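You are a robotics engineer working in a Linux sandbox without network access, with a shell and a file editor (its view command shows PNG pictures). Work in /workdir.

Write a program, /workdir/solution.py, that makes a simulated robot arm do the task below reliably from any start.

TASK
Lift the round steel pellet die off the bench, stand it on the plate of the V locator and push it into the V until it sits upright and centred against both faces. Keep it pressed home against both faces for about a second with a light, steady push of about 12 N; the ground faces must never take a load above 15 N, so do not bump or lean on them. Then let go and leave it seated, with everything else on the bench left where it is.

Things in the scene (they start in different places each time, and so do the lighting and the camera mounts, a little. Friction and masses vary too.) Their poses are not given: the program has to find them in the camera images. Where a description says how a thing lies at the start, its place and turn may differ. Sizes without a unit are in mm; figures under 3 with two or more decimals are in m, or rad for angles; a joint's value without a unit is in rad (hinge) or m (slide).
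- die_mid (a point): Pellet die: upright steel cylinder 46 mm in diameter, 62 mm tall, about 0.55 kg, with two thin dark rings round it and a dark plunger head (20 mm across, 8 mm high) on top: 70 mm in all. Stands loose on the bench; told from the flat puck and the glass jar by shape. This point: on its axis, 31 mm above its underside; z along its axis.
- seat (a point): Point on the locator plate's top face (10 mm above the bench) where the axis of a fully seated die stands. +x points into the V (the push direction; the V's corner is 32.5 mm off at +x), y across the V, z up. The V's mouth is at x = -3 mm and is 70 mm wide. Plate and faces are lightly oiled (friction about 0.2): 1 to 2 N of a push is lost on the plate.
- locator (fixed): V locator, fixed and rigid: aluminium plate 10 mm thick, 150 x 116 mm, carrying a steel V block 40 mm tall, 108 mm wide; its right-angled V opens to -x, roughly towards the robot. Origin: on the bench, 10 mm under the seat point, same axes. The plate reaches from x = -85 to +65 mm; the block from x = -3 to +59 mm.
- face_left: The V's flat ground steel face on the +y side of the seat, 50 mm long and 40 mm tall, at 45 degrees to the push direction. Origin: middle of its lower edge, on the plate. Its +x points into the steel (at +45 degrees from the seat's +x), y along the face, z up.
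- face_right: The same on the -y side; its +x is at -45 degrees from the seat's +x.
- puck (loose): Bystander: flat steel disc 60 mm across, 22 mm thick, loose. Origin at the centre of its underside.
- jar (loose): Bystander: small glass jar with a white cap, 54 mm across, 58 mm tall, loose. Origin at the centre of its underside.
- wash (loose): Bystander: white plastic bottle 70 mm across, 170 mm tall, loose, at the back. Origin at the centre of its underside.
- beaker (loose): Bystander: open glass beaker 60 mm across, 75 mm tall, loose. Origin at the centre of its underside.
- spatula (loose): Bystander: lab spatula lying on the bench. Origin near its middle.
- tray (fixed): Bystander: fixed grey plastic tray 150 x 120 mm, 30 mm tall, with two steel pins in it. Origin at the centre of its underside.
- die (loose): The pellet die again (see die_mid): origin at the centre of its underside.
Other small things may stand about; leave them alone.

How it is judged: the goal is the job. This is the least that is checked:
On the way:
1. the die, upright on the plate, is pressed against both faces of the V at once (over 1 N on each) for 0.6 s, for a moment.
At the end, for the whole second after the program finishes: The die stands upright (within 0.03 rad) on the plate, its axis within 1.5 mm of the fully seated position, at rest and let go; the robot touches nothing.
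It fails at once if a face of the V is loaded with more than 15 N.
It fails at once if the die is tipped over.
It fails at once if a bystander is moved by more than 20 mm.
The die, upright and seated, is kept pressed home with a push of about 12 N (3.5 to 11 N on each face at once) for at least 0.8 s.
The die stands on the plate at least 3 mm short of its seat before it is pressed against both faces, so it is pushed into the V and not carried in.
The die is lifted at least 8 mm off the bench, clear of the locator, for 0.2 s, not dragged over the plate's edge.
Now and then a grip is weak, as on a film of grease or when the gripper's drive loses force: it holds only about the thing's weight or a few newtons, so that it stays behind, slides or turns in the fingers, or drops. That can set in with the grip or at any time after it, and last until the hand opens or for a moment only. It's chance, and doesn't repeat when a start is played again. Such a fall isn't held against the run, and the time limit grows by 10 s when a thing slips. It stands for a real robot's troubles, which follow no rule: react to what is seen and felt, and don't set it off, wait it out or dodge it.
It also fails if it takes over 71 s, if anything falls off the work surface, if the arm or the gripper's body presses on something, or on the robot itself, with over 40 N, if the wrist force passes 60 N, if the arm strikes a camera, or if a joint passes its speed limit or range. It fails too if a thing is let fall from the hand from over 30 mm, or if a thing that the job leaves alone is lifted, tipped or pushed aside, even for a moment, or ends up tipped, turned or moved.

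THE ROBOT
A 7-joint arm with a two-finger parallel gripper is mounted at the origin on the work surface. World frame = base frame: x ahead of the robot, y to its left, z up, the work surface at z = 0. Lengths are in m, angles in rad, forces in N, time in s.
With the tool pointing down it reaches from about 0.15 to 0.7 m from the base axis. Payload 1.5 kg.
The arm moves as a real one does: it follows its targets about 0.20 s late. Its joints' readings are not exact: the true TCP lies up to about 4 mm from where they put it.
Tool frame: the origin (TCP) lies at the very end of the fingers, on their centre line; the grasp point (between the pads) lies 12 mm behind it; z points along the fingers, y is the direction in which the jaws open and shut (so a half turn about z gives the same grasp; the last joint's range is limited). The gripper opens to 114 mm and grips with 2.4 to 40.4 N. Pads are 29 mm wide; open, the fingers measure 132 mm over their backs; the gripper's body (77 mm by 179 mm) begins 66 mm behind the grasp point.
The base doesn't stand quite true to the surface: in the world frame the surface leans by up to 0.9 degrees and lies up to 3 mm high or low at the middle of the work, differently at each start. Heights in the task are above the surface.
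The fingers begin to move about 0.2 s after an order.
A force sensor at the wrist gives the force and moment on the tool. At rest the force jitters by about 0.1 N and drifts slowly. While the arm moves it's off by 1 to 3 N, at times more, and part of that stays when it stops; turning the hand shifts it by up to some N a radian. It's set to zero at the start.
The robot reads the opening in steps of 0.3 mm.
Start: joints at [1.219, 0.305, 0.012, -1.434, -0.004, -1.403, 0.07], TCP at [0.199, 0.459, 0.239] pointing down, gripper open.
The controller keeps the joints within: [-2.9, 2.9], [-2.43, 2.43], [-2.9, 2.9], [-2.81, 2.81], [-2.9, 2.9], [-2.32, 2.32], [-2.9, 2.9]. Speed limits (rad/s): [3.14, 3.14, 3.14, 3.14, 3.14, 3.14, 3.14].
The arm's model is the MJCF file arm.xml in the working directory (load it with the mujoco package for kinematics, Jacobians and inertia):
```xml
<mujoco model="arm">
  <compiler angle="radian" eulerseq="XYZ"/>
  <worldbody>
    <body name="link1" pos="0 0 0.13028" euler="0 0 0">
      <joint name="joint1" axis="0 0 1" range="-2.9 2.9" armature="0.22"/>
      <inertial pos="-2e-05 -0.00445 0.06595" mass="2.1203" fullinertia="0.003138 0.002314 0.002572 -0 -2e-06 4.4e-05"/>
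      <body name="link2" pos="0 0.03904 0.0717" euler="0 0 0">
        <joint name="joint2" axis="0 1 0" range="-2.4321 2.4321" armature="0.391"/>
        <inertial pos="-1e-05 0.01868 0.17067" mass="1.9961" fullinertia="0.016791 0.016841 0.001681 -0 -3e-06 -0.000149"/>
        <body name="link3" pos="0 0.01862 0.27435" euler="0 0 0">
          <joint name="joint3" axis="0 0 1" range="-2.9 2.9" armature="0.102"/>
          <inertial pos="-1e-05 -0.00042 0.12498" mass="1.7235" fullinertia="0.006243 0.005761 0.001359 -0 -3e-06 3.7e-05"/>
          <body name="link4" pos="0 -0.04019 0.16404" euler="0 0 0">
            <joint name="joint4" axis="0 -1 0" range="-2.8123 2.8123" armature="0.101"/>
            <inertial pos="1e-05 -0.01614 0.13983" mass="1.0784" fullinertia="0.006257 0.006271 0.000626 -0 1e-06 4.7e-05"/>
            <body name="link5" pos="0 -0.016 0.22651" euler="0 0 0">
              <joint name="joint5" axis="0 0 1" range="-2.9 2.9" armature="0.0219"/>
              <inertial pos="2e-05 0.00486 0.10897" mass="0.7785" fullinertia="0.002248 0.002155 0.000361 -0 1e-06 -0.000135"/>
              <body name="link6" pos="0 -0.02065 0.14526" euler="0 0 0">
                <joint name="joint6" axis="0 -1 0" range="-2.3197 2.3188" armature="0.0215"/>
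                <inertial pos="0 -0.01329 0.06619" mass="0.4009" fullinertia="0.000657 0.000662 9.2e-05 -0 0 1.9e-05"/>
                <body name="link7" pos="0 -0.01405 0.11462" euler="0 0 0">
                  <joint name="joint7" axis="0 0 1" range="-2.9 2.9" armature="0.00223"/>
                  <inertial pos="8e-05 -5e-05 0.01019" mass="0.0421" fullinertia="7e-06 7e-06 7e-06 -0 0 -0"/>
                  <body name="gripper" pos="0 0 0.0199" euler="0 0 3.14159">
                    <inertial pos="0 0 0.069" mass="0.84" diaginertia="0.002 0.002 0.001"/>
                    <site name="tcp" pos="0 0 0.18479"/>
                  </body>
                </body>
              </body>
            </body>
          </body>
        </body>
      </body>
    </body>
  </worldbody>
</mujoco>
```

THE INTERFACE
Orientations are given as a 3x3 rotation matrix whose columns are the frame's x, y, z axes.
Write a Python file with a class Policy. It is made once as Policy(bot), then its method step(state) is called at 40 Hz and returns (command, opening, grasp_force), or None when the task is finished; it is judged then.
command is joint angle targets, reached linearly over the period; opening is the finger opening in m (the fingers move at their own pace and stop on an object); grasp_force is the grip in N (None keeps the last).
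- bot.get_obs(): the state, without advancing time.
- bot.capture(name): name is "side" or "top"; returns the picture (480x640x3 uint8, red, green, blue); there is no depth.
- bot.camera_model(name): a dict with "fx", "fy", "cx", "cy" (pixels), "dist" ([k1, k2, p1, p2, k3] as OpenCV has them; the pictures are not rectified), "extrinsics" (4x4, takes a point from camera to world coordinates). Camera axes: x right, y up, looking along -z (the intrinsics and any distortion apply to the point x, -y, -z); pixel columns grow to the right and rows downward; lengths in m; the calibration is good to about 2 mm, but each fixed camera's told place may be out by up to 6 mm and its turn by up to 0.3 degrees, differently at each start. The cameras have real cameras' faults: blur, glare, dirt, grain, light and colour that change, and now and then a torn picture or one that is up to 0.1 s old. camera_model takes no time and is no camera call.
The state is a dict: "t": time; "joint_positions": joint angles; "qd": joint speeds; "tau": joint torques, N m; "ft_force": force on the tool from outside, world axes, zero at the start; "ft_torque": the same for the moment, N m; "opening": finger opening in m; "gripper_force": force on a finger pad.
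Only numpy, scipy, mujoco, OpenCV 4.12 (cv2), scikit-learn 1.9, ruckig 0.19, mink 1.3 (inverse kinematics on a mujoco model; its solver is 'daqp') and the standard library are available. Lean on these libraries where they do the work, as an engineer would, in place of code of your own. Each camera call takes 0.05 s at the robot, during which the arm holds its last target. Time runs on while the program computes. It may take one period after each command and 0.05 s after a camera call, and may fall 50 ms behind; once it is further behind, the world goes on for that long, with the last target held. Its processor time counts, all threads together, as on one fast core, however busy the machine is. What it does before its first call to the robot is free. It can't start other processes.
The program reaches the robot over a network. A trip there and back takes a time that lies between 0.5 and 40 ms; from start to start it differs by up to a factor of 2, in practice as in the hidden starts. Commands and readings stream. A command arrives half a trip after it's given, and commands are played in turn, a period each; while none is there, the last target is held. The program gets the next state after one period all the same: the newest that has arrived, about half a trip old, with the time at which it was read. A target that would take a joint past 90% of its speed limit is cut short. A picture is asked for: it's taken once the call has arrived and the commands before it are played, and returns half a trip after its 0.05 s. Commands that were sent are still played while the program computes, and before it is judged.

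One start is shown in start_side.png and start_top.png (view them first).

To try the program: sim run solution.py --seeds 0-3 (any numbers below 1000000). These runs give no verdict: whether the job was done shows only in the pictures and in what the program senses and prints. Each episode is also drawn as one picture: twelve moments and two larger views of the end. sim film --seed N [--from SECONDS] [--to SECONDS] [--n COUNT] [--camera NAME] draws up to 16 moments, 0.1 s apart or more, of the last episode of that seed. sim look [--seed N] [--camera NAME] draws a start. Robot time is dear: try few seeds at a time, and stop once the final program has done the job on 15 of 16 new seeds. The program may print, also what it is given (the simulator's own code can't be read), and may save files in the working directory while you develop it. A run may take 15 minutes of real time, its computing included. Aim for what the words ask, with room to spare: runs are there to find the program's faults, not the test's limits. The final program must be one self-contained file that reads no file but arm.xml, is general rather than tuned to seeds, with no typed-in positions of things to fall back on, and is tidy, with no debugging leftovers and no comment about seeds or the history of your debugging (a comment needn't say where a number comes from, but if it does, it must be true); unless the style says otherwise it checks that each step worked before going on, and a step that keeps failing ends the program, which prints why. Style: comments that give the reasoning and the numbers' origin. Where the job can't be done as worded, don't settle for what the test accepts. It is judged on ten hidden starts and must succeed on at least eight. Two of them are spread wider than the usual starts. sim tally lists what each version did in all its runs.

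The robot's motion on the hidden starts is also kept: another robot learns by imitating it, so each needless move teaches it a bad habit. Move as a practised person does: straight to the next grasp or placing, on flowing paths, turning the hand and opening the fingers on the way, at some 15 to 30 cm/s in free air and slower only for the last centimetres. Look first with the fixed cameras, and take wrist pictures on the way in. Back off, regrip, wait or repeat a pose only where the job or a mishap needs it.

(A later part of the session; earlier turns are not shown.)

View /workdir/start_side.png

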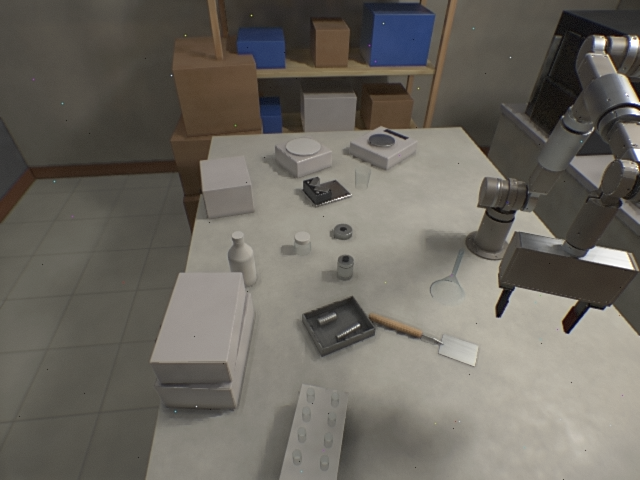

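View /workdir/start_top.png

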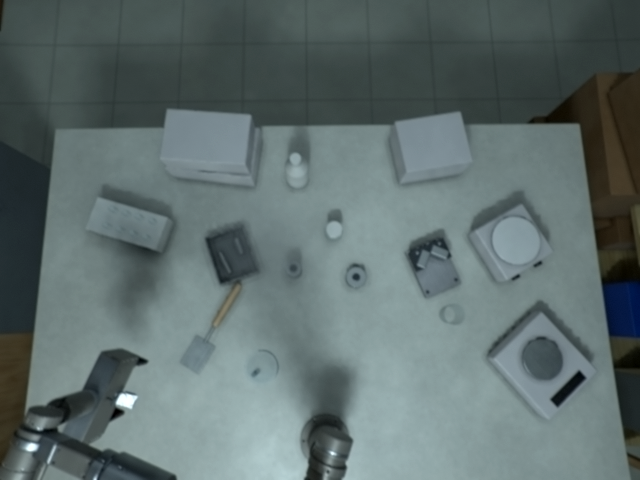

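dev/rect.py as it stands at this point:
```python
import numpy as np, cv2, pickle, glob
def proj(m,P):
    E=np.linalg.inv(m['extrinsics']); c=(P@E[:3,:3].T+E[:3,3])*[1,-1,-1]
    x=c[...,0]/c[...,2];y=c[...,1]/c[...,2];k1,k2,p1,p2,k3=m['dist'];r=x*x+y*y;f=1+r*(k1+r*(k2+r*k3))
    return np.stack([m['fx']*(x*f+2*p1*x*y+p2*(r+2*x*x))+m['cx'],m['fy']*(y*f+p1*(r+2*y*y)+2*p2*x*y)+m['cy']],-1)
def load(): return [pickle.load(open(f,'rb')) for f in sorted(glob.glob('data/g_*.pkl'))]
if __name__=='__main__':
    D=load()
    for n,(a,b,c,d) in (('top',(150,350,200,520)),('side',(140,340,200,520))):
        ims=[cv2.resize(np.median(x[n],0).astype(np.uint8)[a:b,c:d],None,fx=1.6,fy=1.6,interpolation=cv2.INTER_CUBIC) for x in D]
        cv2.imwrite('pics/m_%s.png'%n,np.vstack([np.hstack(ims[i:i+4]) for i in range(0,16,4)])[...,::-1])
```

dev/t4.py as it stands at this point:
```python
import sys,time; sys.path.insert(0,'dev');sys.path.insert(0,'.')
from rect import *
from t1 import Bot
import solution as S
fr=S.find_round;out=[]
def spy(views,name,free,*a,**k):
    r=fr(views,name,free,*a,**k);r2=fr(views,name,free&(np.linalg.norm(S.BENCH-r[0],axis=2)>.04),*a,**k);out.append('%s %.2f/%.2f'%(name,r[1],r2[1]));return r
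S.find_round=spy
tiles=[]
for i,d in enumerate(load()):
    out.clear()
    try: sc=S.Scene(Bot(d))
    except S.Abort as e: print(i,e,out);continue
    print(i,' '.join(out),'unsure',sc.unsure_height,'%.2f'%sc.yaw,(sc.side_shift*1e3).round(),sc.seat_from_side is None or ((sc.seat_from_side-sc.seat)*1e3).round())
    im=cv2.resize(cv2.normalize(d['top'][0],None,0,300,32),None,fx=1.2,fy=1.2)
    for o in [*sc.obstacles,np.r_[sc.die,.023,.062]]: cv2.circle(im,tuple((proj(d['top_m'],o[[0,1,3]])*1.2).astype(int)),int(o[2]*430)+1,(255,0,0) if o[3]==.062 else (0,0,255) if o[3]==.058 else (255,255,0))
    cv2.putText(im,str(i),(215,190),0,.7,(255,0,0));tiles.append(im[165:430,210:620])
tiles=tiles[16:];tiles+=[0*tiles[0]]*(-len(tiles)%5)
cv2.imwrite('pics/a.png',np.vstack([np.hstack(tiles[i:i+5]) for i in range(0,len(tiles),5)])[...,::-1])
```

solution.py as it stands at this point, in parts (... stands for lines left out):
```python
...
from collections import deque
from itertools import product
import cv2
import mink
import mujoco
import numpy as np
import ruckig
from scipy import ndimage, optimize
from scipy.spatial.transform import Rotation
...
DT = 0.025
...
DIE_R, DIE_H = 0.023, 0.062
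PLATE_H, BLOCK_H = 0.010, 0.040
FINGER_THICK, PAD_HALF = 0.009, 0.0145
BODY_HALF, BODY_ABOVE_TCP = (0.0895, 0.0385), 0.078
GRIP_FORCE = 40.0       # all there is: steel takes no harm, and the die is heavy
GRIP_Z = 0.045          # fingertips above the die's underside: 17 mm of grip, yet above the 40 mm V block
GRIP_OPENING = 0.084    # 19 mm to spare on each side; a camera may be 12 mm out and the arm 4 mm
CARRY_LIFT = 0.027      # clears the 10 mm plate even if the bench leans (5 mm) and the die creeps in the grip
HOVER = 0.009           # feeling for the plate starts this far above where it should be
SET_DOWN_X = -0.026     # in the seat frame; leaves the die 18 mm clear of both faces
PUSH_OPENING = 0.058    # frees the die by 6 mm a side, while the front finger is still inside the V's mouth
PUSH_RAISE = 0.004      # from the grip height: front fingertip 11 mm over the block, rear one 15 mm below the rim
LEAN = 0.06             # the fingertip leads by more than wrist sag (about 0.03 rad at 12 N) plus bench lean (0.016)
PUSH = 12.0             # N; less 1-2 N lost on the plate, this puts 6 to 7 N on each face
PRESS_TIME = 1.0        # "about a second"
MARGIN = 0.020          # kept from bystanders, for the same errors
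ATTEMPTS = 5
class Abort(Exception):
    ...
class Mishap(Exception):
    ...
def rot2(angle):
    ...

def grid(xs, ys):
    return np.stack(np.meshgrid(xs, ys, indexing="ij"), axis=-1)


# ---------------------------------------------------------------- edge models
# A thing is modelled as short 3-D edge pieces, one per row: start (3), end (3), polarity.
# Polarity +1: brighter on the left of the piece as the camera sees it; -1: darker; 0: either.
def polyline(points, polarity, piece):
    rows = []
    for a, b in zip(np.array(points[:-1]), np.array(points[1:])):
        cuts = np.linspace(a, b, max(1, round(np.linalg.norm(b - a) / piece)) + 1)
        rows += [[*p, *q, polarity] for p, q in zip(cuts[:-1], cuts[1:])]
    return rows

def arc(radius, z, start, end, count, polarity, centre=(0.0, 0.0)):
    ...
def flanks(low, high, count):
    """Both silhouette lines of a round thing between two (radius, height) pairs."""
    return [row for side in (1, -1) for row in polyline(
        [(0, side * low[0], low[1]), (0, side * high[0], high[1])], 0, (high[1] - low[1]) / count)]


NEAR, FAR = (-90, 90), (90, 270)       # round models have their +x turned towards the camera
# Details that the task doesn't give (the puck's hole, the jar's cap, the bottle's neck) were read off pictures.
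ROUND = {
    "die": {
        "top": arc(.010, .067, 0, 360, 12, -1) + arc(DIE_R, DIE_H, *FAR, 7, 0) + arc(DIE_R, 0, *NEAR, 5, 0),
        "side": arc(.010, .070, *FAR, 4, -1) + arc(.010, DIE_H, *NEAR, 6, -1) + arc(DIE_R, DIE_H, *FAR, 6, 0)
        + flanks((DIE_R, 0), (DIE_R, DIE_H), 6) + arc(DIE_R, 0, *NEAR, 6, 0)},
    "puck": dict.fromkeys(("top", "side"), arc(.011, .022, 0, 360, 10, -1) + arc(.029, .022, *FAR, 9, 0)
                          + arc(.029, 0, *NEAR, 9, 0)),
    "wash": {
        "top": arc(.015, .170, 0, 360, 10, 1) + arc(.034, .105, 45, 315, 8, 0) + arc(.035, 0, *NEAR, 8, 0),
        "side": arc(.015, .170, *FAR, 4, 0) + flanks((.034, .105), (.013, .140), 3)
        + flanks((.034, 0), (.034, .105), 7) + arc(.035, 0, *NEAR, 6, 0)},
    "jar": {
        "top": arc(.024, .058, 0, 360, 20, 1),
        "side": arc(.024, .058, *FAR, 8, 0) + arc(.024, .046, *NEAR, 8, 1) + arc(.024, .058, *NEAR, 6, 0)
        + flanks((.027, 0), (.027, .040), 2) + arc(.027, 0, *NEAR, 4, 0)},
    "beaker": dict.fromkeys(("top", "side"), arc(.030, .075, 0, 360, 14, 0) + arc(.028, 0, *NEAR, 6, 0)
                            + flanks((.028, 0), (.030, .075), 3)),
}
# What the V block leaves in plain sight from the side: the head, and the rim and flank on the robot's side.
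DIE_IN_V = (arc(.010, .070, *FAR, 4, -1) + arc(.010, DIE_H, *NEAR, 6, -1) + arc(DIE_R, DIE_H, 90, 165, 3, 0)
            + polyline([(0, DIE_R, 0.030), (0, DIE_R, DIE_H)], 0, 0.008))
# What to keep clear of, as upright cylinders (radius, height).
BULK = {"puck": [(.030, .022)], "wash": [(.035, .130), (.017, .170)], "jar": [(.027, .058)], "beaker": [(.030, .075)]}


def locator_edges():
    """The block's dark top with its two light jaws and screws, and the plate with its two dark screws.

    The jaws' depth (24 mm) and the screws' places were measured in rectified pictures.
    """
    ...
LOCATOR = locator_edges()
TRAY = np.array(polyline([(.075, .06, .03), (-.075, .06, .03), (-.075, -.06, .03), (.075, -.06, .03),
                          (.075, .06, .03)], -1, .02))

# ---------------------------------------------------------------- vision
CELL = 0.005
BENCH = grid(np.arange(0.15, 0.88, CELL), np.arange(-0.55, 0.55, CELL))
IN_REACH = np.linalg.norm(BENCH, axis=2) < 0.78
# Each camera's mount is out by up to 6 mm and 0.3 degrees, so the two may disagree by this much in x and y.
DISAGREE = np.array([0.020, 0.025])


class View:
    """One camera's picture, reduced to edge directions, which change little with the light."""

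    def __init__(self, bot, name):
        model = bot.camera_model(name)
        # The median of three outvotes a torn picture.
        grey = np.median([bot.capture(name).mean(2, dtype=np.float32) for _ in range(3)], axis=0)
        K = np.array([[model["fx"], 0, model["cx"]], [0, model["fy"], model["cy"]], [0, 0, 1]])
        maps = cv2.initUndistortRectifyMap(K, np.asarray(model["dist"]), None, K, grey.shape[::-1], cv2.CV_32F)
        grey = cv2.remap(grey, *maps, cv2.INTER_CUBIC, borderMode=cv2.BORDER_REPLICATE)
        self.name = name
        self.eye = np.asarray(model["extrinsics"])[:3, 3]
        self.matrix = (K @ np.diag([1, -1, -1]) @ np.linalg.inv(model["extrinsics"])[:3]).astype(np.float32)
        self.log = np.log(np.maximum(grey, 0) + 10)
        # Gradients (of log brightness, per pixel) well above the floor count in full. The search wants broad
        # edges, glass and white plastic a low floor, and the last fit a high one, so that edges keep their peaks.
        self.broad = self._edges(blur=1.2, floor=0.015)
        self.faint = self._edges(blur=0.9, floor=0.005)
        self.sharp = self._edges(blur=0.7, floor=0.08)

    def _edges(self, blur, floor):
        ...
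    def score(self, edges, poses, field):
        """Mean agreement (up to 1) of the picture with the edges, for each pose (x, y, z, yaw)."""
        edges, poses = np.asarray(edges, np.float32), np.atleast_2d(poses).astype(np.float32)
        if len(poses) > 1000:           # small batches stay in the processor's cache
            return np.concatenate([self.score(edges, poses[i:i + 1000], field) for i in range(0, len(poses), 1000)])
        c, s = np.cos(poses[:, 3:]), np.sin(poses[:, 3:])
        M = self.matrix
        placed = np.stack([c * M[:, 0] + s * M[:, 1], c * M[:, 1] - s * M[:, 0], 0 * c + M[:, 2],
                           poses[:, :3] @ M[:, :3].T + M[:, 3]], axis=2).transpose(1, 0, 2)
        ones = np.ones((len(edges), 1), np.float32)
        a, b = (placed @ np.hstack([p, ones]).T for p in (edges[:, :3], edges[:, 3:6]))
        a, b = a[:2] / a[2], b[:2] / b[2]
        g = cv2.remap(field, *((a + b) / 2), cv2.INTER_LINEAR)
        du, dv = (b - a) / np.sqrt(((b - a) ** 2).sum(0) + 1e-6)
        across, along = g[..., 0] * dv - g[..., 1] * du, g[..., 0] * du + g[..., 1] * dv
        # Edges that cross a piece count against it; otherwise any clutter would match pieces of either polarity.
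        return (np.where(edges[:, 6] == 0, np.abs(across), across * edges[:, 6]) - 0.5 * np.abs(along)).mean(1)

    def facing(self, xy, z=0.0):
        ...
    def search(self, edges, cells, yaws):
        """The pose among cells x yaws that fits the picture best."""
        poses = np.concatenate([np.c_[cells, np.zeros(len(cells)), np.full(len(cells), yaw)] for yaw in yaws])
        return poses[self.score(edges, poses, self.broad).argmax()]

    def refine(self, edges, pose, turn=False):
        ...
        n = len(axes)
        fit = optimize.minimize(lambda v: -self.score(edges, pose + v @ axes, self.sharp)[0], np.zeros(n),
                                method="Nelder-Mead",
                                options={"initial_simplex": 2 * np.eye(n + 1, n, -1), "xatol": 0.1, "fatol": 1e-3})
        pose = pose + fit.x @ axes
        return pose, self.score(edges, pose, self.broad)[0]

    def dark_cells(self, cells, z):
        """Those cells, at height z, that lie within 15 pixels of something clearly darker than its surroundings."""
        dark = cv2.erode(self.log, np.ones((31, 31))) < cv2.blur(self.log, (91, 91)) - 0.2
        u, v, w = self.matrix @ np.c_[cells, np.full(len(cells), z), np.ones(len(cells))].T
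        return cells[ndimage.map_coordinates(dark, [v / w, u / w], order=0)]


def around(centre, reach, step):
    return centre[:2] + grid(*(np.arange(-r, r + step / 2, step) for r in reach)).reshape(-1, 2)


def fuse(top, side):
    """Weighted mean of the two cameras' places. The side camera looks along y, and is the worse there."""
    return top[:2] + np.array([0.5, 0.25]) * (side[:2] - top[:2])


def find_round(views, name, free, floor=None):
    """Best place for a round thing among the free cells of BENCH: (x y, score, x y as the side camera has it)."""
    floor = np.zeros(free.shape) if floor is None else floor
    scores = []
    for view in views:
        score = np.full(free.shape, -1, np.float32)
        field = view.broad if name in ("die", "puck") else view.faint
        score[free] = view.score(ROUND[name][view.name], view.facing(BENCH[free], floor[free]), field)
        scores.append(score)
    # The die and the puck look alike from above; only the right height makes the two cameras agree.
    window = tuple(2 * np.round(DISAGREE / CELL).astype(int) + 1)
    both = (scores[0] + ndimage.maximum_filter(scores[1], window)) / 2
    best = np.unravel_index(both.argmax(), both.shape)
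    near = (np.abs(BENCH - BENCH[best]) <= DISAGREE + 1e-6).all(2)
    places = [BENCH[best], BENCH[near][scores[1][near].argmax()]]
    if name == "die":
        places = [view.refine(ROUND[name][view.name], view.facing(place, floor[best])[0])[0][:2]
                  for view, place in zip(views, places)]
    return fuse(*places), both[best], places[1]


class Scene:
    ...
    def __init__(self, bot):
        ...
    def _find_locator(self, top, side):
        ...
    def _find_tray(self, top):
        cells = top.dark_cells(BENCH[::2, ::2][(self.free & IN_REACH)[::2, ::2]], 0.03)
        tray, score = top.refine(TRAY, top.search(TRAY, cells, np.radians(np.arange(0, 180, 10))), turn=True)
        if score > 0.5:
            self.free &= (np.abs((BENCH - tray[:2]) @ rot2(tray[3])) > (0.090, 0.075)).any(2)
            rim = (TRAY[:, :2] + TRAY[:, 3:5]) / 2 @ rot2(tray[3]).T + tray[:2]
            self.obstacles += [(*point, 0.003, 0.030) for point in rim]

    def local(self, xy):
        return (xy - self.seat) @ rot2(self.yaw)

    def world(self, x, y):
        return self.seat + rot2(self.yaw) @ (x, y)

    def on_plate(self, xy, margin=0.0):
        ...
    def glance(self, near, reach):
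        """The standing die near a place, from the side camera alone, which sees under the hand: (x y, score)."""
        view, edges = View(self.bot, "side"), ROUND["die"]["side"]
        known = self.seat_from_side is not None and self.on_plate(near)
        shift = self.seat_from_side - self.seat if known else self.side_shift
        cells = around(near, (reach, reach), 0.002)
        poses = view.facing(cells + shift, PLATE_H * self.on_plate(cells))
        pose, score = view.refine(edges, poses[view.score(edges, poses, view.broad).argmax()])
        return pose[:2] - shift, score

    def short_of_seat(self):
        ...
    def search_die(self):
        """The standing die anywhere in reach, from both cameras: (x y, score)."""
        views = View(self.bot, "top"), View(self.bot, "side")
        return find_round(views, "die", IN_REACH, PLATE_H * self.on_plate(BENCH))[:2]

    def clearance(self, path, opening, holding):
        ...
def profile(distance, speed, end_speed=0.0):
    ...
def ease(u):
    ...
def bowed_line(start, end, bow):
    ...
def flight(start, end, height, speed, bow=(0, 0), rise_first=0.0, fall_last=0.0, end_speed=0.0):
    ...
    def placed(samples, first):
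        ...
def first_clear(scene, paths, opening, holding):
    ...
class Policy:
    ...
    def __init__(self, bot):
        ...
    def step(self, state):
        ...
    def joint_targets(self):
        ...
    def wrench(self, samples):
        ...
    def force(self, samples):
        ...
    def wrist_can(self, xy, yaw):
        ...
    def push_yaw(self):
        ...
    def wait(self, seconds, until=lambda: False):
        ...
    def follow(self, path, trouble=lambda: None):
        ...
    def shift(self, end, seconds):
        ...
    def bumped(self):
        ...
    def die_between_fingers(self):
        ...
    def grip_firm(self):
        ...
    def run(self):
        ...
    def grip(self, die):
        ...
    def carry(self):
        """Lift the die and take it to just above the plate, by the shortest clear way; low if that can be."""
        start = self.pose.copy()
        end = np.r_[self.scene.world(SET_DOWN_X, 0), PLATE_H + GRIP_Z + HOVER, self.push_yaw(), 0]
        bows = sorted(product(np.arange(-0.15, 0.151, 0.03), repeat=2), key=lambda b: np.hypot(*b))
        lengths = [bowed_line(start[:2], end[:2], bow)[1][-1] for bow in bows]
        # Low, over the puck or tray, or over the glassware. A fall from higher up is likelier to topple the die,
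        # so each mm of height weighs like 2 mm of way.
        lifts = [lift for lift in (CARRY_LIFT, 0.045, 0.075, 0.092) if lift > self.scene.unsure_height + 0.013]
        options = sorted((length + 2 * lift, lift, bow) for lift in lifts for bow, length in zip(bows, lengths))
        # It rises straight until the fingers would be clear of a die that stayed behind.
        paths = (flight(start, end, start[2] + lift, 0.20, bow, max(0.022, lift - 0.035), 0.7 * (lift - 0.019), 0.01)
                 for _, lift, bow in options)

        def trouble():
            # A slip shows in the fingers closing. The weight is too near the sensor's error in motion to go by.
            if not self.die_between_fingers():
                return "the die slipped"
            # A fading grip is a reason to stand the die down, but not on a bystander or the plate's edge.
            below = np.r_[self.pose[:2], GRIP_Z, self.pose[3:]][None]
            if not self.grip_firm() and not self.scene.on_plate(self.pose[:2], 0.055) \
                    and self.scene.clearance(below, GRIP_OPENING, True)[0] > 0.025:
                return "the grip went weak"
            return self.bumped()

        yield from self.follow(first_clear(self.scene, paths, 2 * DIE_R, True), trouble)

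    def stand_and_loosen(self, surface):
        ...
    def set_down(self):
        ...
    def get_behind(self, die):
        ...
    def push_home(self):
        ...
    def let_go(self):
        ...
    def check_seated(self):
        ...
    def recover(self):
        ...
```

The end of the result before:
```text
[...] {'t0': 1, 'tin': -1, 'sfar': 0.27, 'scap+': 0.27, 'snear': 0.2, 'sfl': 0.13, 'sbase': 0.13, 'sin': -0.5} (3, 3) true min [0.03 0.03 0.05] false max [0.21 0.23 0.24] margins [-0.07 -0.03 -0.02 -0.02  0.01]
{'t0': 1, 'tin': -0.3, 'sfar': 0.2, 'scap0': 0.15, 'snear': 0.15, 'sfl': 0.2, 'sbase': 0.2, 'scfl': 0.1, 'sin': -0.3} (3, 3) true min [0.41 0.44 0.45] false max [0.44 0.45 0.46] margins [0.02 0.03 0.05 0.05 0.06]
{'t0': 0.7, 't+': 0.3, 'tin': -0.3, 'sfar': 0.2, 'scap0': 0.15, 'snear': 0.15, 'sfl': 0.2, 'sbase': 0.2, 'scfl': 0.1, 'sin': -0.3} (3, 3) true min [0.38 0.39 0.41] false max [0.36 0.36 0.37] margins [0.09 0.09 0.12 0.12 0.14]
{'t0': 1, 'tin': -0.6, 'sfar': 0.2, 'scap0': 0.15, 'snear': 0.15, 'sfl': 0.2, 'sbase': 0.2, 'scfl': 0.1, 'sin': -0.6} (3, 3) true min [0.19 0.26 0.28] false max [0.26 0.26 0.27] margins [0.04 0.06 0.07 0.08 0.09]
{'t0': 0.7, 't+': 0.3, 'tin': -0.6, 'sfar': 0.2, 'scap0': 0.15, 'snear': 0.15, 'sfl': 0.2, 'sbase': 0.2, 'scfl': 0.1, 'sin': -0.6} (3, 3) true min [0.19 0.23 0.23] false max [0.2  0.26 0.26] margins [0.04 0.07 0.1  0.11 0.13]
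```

```bash
cd /workdir; python3 - <<'E'
s=open('solution.py').read()
def R(a,b):
    global s
    assert s.count(a)==1,a
    s=s.replace(a,b)
R('''-1: darker; 0: either.
''','''-1: darker; 0: either; PLAIN: no edge here.
PLAIN = 2


''')
R('''        "top": arc(.024, .058, 0, 360, 20, 1),
        "side": arc(.024, .058, *FAR, 8, 0) + arc(.024, .046, *NEAR, 8, 1) + arc(.024, .058, *NEAR, 6, 0)
        + flanks((.027, 0), (.027, .040), 2) + arc(.027, 0, *NEAR, 4, 0)},
''','''        # The cap is usually brighter than the bench, but not always.
        "top": arc(.024, .058, 0, 360, 16, 0) + arc(.024, .058, 0, 360, 7, 1) + arc(.013, .058, 0, 360, 7, PLAIN),
        "side": arc(.024, .058, *FAR, 5, 0) + arc(.024, .046, *NEAR, 4, 0) + arc(.024, .058, *NEAR, 4, 1)
        + flanks((.027, 0), (.027, .040), 3) + flanks((.024, .046), (.024, .058), 1) + arc(.027, 0, *NEAR, 5, 0)
        + arc(.008, .058, 0, 360, 7, PLAIN)},
''')
R('''        return (np.where(edges[:, 6] == 0, np.abs(across), across * edges[:, 6]) - 0.5 * np.abs(along)).mean(1)
''','''        polarity = edges[:, 6]
        fit = np.where(polarity == 0, np.abs(across), across * polarity) - 0.5 * np.abs(along)
        plain = polarity == PLAIN
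        fit[:, plain] = -np.hypot(across[:, plain], along[:, plain])
        return fit.sum(1) / np.count_nonzero(~plain)
''')
R('''        grey = np.median([bot.capture(name).mean(2, dtype=np.float32) for _ in range(3)], axis=0)
''','''        a, b, c = (bot.capture(name) for _ in range(3))
        picture = np.maximum(np.minimum(a, b), np.minimum(np.maximum(a, b), c)).astype(np.float32)
''')
R('''grey.shape[::-1], cv2.CV_32F)
        grey = cv2.remap(grey, *maps, cv2.INTER_CUBIC, borderMode=cv2.BORDER_REPLICATE)
''','''a.shape[1::-1], cv2.CV_32F)
        picture = np.maximum(cv2.remap(picture, *maps, cv2.INTER_CUBIC, borderMode=cv2.BORDER_REPLICATE), 0) + 10
''')
R('''        self.log = np.log(np.maximum(grey, 0) + 10)
''','''        red, green, blue = cv2.split(picture)
        self.log, self.warmth = np.log((red + green + blue) / 3), np.log(red / blue)
''')
a=s.index('    def dark_cells');b=s.index('def around(')
s=s[:a]+'''    def cells_in(self, mask, cells, z):
        """Those cells that, at height z, are seen within a mask of the picture."""
        u, v, w = self.matrix @ np.c_[cells, np.full(len(cells), z), np.ones(len(cells))].T
        return cells[ndimage.map_coordinates(mask, [v / w, u / w], order=0)]

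    def near_dark(self):
        """Mask of what lies within 15 pixels of something clearly darker than its surroundings."""
        return cv2.erode(self.log, np.ones((31, 31))) < cv2.blur(self.log, (91, 91)) - 0.2

    def wooden(self):
        """Mask of what is clearly more orange than its surroundings."""
        return cv2.blur(self.warmth, (3, 3)) > cv2.blur(self.warmth, (61, 61)) + 0.2


'''+s[b:]
R('''def fuse(top, side):
    """Weighted mean of the two cameras' places. The side camera looks along y, and is the worse there."""
    return top[:2] + np.array([0.5, 0.25]) * (side[:2] - top[:2])
''','''def fuse(top, side):
    return top[:2] + SIDE_WEIGHT * (side[:2] - top[:2])
''')
R('''DISAGREE = np.array([0.020, 0.025])
''','''DISAGREE = np.array([0.020, 0.025])
SIDE_WEIGHT = np.array([0.5, 0.25])     # in the mean of the two; the side camera looks along y and is worse there
''')
a=s.index('def find_round(');b=s.index('    def local(self')
s=s[:a]+'''def find_round(views, name, free, shift, slack, floor=None):
    """Best place for a round thing among the free cells of BENCH: (x y by the top camera, by the side one, score).

    The side camera is expected to place things `shift` from where the top camera does, give or take `slack`.
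    """
    floor = np.zeros(free.shape) if floor is None else floor
    scores = []
    for view, cells in zip(views, (BENCH[free], BENCH[free] + shift)):
        score = np.full(free.shape, -1, np.float32)
        field = view.broad if name in ("die", "puck") else view.faint
        score[free] = view.score(ROUND[name][view.name], view.facing(cells, floor[free]), field)
        scores.append(score)
    # The die and the puck look alike from above; only the right height makes the two cameras agree.
    window = 2 * np.round(np.asarray(slack) / CELL).astype(int) + 1
    both = (scores[0] + ndimage.maximum_filter(scores[1], window.tolist())) / 2
    best = np.unravel_index(both.argmax(), both.shape)
    near = (np.abs(BENCH - BENCH[best]) <= np.asarray(slack) + 1e-6).all(2)
    places = [BENCH[best], BENCH[near][scores[1][near].argmax()] + shift]
    if name == "die":
        places = [view.refine(ROUND[name][view.name], view.facing(place, floor[best])[0])[0][:2]
                  for view, place in zip(views, places)]
    return *places, both[best]


class Scene:
    """Where things are. The score limits lie between what true and false matches got in trial pictures."""

    def __init__(self, bot):
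        self.bot = bot
        views = View(bot, "top"), View(bot, "side")
        shift = self._find_locator(*views)
        self.free = ~self.on_plate(BENCH, 0.015)
        # Obstacles are upright cylinders (x, y, radius, height). Those that make up the V block are 8 mm too
        # thin, as the die must come nearer to it than MARGIN.
        outline = ((.007, .044), (.022, .025), (.040, .007), (.028, .044), (.049, .044), (.049, .020))
        self.obstacles = [(*self.world(x, s * y), 0.002, PLATE_H + BLOCK_H) for s in (1, -1) for x, y in outline]
        self._find_die(views, shift)
        self._find_tray(*views)
        self._find_bystanders(views)
        self.obstacles = np.array(self.obstacles)

    def _find_locator(self, top, side):
        """Sets the seat and its yaw. Returns how the cameras disagree about it, if both see it."""
        cells = top.cells_in(top.near_dark(), BENCH[IN_REACH], BLOCK_H)
        rough = top.search(LOCATOR[LOCATOR[:, 6] != 0][::2], cells, np.radians(np.arange(-72, 73, 8)))
        rough = top.search(LOCATOR, around(rough, (.008, .008), .002), rough[3] + np.radians(np.arange(-8, 9, 2)))
        above, score = top.refine(LOCATOR, rough, turn=True)
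        if score < 0.5:
            raise Abort(f"the locator is not in sight (best match {score:.2f})")
        self.seat, self.yaw, self.seat_from_side = above[:2], above[3], None
        beside, score = side.refine(LOCATOR, side.search(LOCATOR, around(above, DISAGREE, .002), [self.yaw]), True)
        if score < 0.25:                    # far off it is small and may be partly hidden, so true matches score low
            return None
        self.seat, self.seat_from_side = fuse(above, beside), beside[:2]
        return beside[:2] - above[:2]

    def _find_die(self, views, shift):
        for guess, slack in ([] if shift is None else [(shift, (0.005, 0.010))]) + [(0.0, DISAGREE)]:
            above, beside, score = find_round(views, "die", self.free & IN_REACH, guess, slack)
            if score > 0.62:
                self.die, self.shift = fuse(above, beside), beside - above
                self.free &= np.linalg.norm(BENCH - above, axis=2) > 0.045
                return
        raise Abort(f"the die is not in sight (best match {score:.2f})")

    def _find_tray(self, top, side):
        cells = top.cells_in(top.near_dark(), BENCH[::2, ::2][(self.free & IN_REACH)[::2, ::2]], 0.030)
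        poses = turned(cells, np.radians(np.arange(0, 180, 10)))
        scores = top.score(TRAY, poses, top.broad)
        poses = poses[np.argsort(scores)[-300:]]        # shadows and boxes can pass for it from above
        scores = top.score(TRAY, poses, top.broad) + side.score(TRAY, poses + np.r_[self.shift, 0, 0], side.broad)
        tray, score = top.refine(TRAY, poses[scores.argmax()], turn=True)
        if score > 0.4:
            self.free &= (np.abs((BENCH - tray[:2]) @ rot2(tray[3])) > (0.090, 0.075)).any(2)
            rim = (TRAY[:, :2] + TRAY[:, 3:5]) / 2 @ rot2(tray[3]).T + fuse(tray, tray[:2] + self.shift)
            self.obstacles += [(*point, 0.003, 0.030) for point in rim]

    def _find_bystanders(self, views):
        self.unsure_height = 0.0
        # Clearest things first: each takes its place out of the search for the fainter ones.
        for name, (limit, cylinders) in BULK.items():
            above, beside, score = find_round(views, name, self.free, self.shift, (0.005, 0.005))
            self.free &= np.linalg.norm(BENCH - above, axis=2) > 0.050
            self.obstacles += [(*fuse(above, beside), radius, height) for radius, height in cylinders]
            if score < limit:               # it may really stand elsewhere, so carry higher than it
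                self.unsure_height = max(self.unsure_height, cylinders[0][1])
        # Of the spatula only the wooden handle stands high enough to matter.
        handle = views[0].cells_in(views[0].wooden(), BENCH[::2, ::2][(self.free & IN_REACH)[::2, ::2]], HANDLE_H)
        self.obstacles += [(*fuse(cell, cell + self.shift), 0.005, HANDLE_H) for cell in handle]

'''+s[b:]
R('''# What to keep clear of, as upright cylinders (radius, height).
BULK = {"puck": [(.030, .022)], "wash": [(.035, .130), (.017, .170)], "jar": [(.027, .058)], "beaker": [(.030, .075)]}
''','''# For each bystander: the score below which its place is in doubt, and its bulk as cylinders (radius, height).
# The bottle is too tall to carry the die over, so its best match has to do.
BULK = {"puck": (0.55, [(.030, .022)]), "wash": (0.0, [(.035, .130), (.017, .170)]),
        "jar": (0.38, [(.027, .058)]), "beaker": (0.50, [(.030, .075)])}
HANDLE_H = 0.020        # the spatula's handle: no taller than it is wide in the pictures
''')
R('''        poses = np.concatenate([np.c_[cells, np.zeros(len(cells)), np.full(len(cells), yaw)] for yaw in yaws])
        return''','''        poses = turned(cells, yaws)
        return''')
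R('''def around(''','''def turned(cells, yaws):
    return np.concatenate([np.c_[cells, np.zeros(len(cells)), np.full(len(cells), yaw)] for yaw in yaws])


def around(''')
R("if known else self.side_shift","if known else (1 - SIDE_WEIGHT) * self.shift")
R('''        return find_round(views, "die", IN_REACH, PLATE_H * self.on_plate(BENCH))[:2]''','''        above, beside, score = find_round(views, "die", IN_REACH, self.shift, (0.005, 0.010),
                                          PLATE_H * self.on_plate(BENCH))
        return fuse(above, beside), score''')
R("weighs like 2 mm of way","weighs like 5 mm of way");R("length + 2 * lift","length + 5 * lift")
open('solution.py','w').write(s)
t=open('dev/t4.py').read()
t=t.replace("(name,r[1],r2[1])","(name,r[2],r2[2])").replace("sc.side_shift","sc.shift").replace("tiles=tiles[16:];","")
open('dev/t4.py','w').write(t)
t=open('dev/ends.py').read().replace("sc.side_shift","sc.shift");open('dev/ends.py','w').write(t)
E
OMP_NUM_THREADS=1 python3 dev/t4.py; python3 - <<'E'
import cv2,sys
sys.path.insert(0,'dev')
from rect import *
D=load();T=[]
for i in(0,2,4,8):
    im=np.median(D[i]['side'],0).astype(np.uint8);w=cv2.blur(np.log((im[...,0]+10.)/(im[...,2]+10.)),(5,5))[240:400,330:480];v,u=np.unravel_index(w.argmax(),w.shape);T.append(cv2.resize(im[v+210:v+270,u+285:u+375],None,fx=5,fy=5,interpolation=2))
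cv2.imwrite('pics/b.png',np.hstack(T)[...,::-1])
E
```

View /workdir/pics/a.png

View /workdir/pics/b.png

```text
0 die 0.88/0.56 puck 0.87/0.43 wash 0.66/0.52 jar 0.67/0.31 beaker 0.71/0.53 unsure 0.0 -0.31 [1. 6.] [-0.  3.]
1 die 0.91/0.53 puck 0.87/0.61 wash 0.74/0.48 jar 0.52/0.36 beaker 0.75/0.52 unsure 0.0 -0.32 [ 5. 11.] [ 3. 10.]
2 die 0.75/0.43 puck 0.76/0.46 wash 0.66/0.45 jar 0.68/0.30 beaker 0.66/0.53 unsure 0.0 -0.38 [-5.  4.] [-2.  7.]
3 die 0.85/0.47 puck 0.85/0.43 wash 0.66/0.46 jar 0.48/0.33 beaker 0.76/0.57 unsure 0.0 0.17 [ 4. -7.] [ 3. -4.]
4 die 0.86/0.51 puck 0.84/0.50 wash 0.66/0.50 jar 0.61/0.29 beaker 0.75/0.63 unsure 0.0 -0.22 [6. 2.] [ 2. -0.]
5 die 0.81/0.49 puck 0.81/0.43 wash 0.70/0.53 jar 0.50/0.32 beaker 0.74/0.58 unsure 0.0 -0.09 [1. 3.] [0. 4.]
6 die 0.87/0.53 puck 0.84/0.46 wash 0.69/0.51 jar 0.50/0.27 beaker 0.80/0.57 unsure 0.0 -0.34 [6. 5.] [3. 3.]
7 die 0.88/0.52 puck 0.86/0.52 wash 0.64/0.47 jar 0.63/0.30 beaker 0.73/0.50 unsure 0.0 0.11 [5. 6.] [3. 8.]
8 die 0.77/0.52 puck 0.70/0.53 wash 0.61/0.45 jar 0.55/0.39 beaker 0.77/0.54 unsure 0.0 0.24 [-4. -6.] [-1. -3.]
9 die 0.79/0.46 puck 0.76/0.45 wash 0.61/0.47 jar 0.58/0.29 beaker 0.72/0.68 unsure 0.0 0.22 [-1. 11.] [-1.  7.]
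10 die 0.82/0.51 puck 0.84/0.44 wash 0.72/0.48 jar 0.58/0.33 beaker 0.64/0.52 unsure 0.0 -0.28 [0. 7.] [ 1. 10.]
11 die 0.82/0.47 puck 0.79/0.47 wash 0.67/0.47 jar 0.52/0.30 beaker 0.78/0.65 unsure 0.0 0.28 [13.  1.] [7. 1.]
12 die 0.74/0.53 puck 0.75/0.56 wash 0.74/0.50 jar 0.68/0.34 beaker 0.80/0.56 unsure 0.0 -0.26 [ 3. -5.] [ 1. -1.]
13 die 0.87/0.49 puck 0.86/0.49 wash 0.62/0.54 jar 0.54/0.32 beaker 0.68/0.54 unsure 0.0 0.04 [-7. -3.] [-3. -4.]
14 die 0.81/0.54 puck 0.83/0.46 wash 0.70/0.52 jar 0.45/0.29 beaker 0.79/0.58 unsure 0.0 0.15 [10. -7.] [ 4. -3.]
15 die 0.72/0.48 puck 0.78/0.55 wash 0.71/0.49 jar 0.47/0.35 beaker 0.80/0.54 unsure 0.0 -0.37 [-1.  5.] [-2.  6.]
16 die 0.83/0.50 puck 0.86/0.44 wash 0.67/0.54 jar 0.42/0.37 beaker 0.64/0.56 unsure 0.0 -0.36 [ 6. 10.] [ 3. 11.]
17 die 0.83/0.53 puck 0.72/0.43 wash 0.74/0.50 jar 0.58/0.38 beaker 0.83/0.54 unsure 0.0 -0.39 [ 2. -5.] [ 1. -0.]
18 die 0.76/0.51 puck 0.75/0.47 wash 0.74/0.44 jar 0.58/0.37 beaker 0.76/0.52 unsure 0.0 -0.17 [ -3. -10.] [-1. -6.]
19 die 0.83/0.48 puck 0.84/0.54 wash 0.67/0.49 jar 0.49/0.31 beaker 0.69/0.55 unsure 0.0 0.29 [-3. -3.] [-1. -2.]
20 die 0.76/0.63 puck 0.75/0.53 wash 0.64/0.45 jar 0.55/0.39 beaker 0.72/0.53 unsure 0.0 0.08 [ 1. -6.] [ 0. -3.]
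21 die 0.88/0.48 puck 0.82/0.57 wash 0.71/0.45 jar 0.66/0.28 beaker 0.70/0.52 unsure 0.0 -0.03 [6. 4.] [2. 2.]
22 die 0.84/0.49 puck 0.80/0.55 wash 0.57/0.47 jar 0.39/0.30 beaker 0.76/0.56 unsure 0.0 0.01 [ -9. -12.] [ -5. -10.]
23 die 0.80/0.49 puck 0.80/0.41 wash 0.69/0.51 jar 0.54/0.36 beaker 0.78/0.54 unsure 0.0 0.19 [ 2. 11.] [1. 8.]
24 die 0.82/0.54 puck 0.77/0.50 wash 0.63/0.51 jar 0.53/0.28 beaker 0.79/0.63 unsure 0.0 0.35 [6. 7.] [2. 3.]
25 die 0.82/0.59 puck 0.75/0.51 wash 0.64/0.52 jar 0.61/0.30 beaker 0.82/0.55 unsure 0.0 -0.14 [ 0. 15.] [ 1. 13.]
26 die 0.77/0.54 puck 0.85/0.51 wash 0.77/0.53 jar 0.61/0.33 beaker 0.81/0.55 unsure 0.0 -0.00 [ 16. -17.] [  9. -12.]
27 die 0.80/0.50 puck 0.73/0.54 wash 0.60/0.44 jar 0.54/0.34 beaker 0.77/0.58 unsure 0.0 0.13 [7. 3.] [4. 3.]
28 die 0.77/0.52 puck 0.83/0.51 wash 0.64/0.49 jar 0.68/0.29 beaker 0.66/0.58 unsure 0.0 -0.38 [ -0. -11.] [ -2. -10.]
29 die 0.82/0.60 puck 0.76/0.48 wash 0.70/0.51 jar 0.60/0.29 beaker 0.64/0.60 unsure 0.0 0.16 [ 7. 10.] [2. 4.]
30 die 0.84/0.48 puck 0.85/0.49 wash 0.66/0.49 jar 0.61/0.35 beaker 0.74/0.58 unsure 0.0 -0.24 [-2. -7.] [ 0. -2.]
31 die 0.84/0.55 puck 0.75/0.47 wash 0.58/0.55 jar 0.48/0.34 beaker 0.78/0.62 unsure 0.0 0.24 [ 8. -2.] [ 2. -1.]
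32 die 0.84/0.45 puck 0.80/0.45 wash 0.68/0.46 jar 0.70/0.32 beaker 0.74/0.56 unsure 0.0 -0.19 [ 4. -5.] [ 3. -4.]
33 die 0.83/0.47 puck 0.73/0.49 wash 0.75/0.50 jar 0.62/0.33 beaker 0.81/0.54 unsure 0.0 -0.12 [ 5. -2.] [2. 4.]
34 die 0.83/0.44 puck 0.82/0.43 wash 0.58/0.49 jar 0.58/0.30 beaker 0.76/0.51 unsure 0.0 -0.23 [ 5. -1.] [ 3. -3.]
35 die 0.73/0.48 puck 0.70/0.47 wash 0.72/0.48 jar 0.52/0.31 beaker 0.83/0.52 unsure 0.0 -0.28 [ 4. 11.] [ 0. 10.]
36 die 0.89/0.53 puck 0.70/0.54 wash 0.70/0.45 jar 0.43/0.31 beaker 0.81/0.59 unsure 0.0 0.14 [ 5. 11.] [2. 8.]
37 die 0.80/0.50 puck 0.83/0.42 wash 0.64/0.46 jar 0.50/0.26 beaker 0.76/0.65 unsure 0.0 0.07 [15. 13.] [ 8. 12.]
38 die 0.77/0.53 puck 0.87/0.64 wash 0.68/0.46 jar 0.62/0.35 beaker 0.73/0.56 unsure 0.0 -0.22 [ 9. -5.] [  3. -10.]
39 die 0.85/0.51 puck 0.80/0.56 wash 0.63/0.51 jar 0.61/0.31 beaker 0.72/0.56 unsure 0.0 -0.37 [ -2. -10.] [-3. -5.]
```

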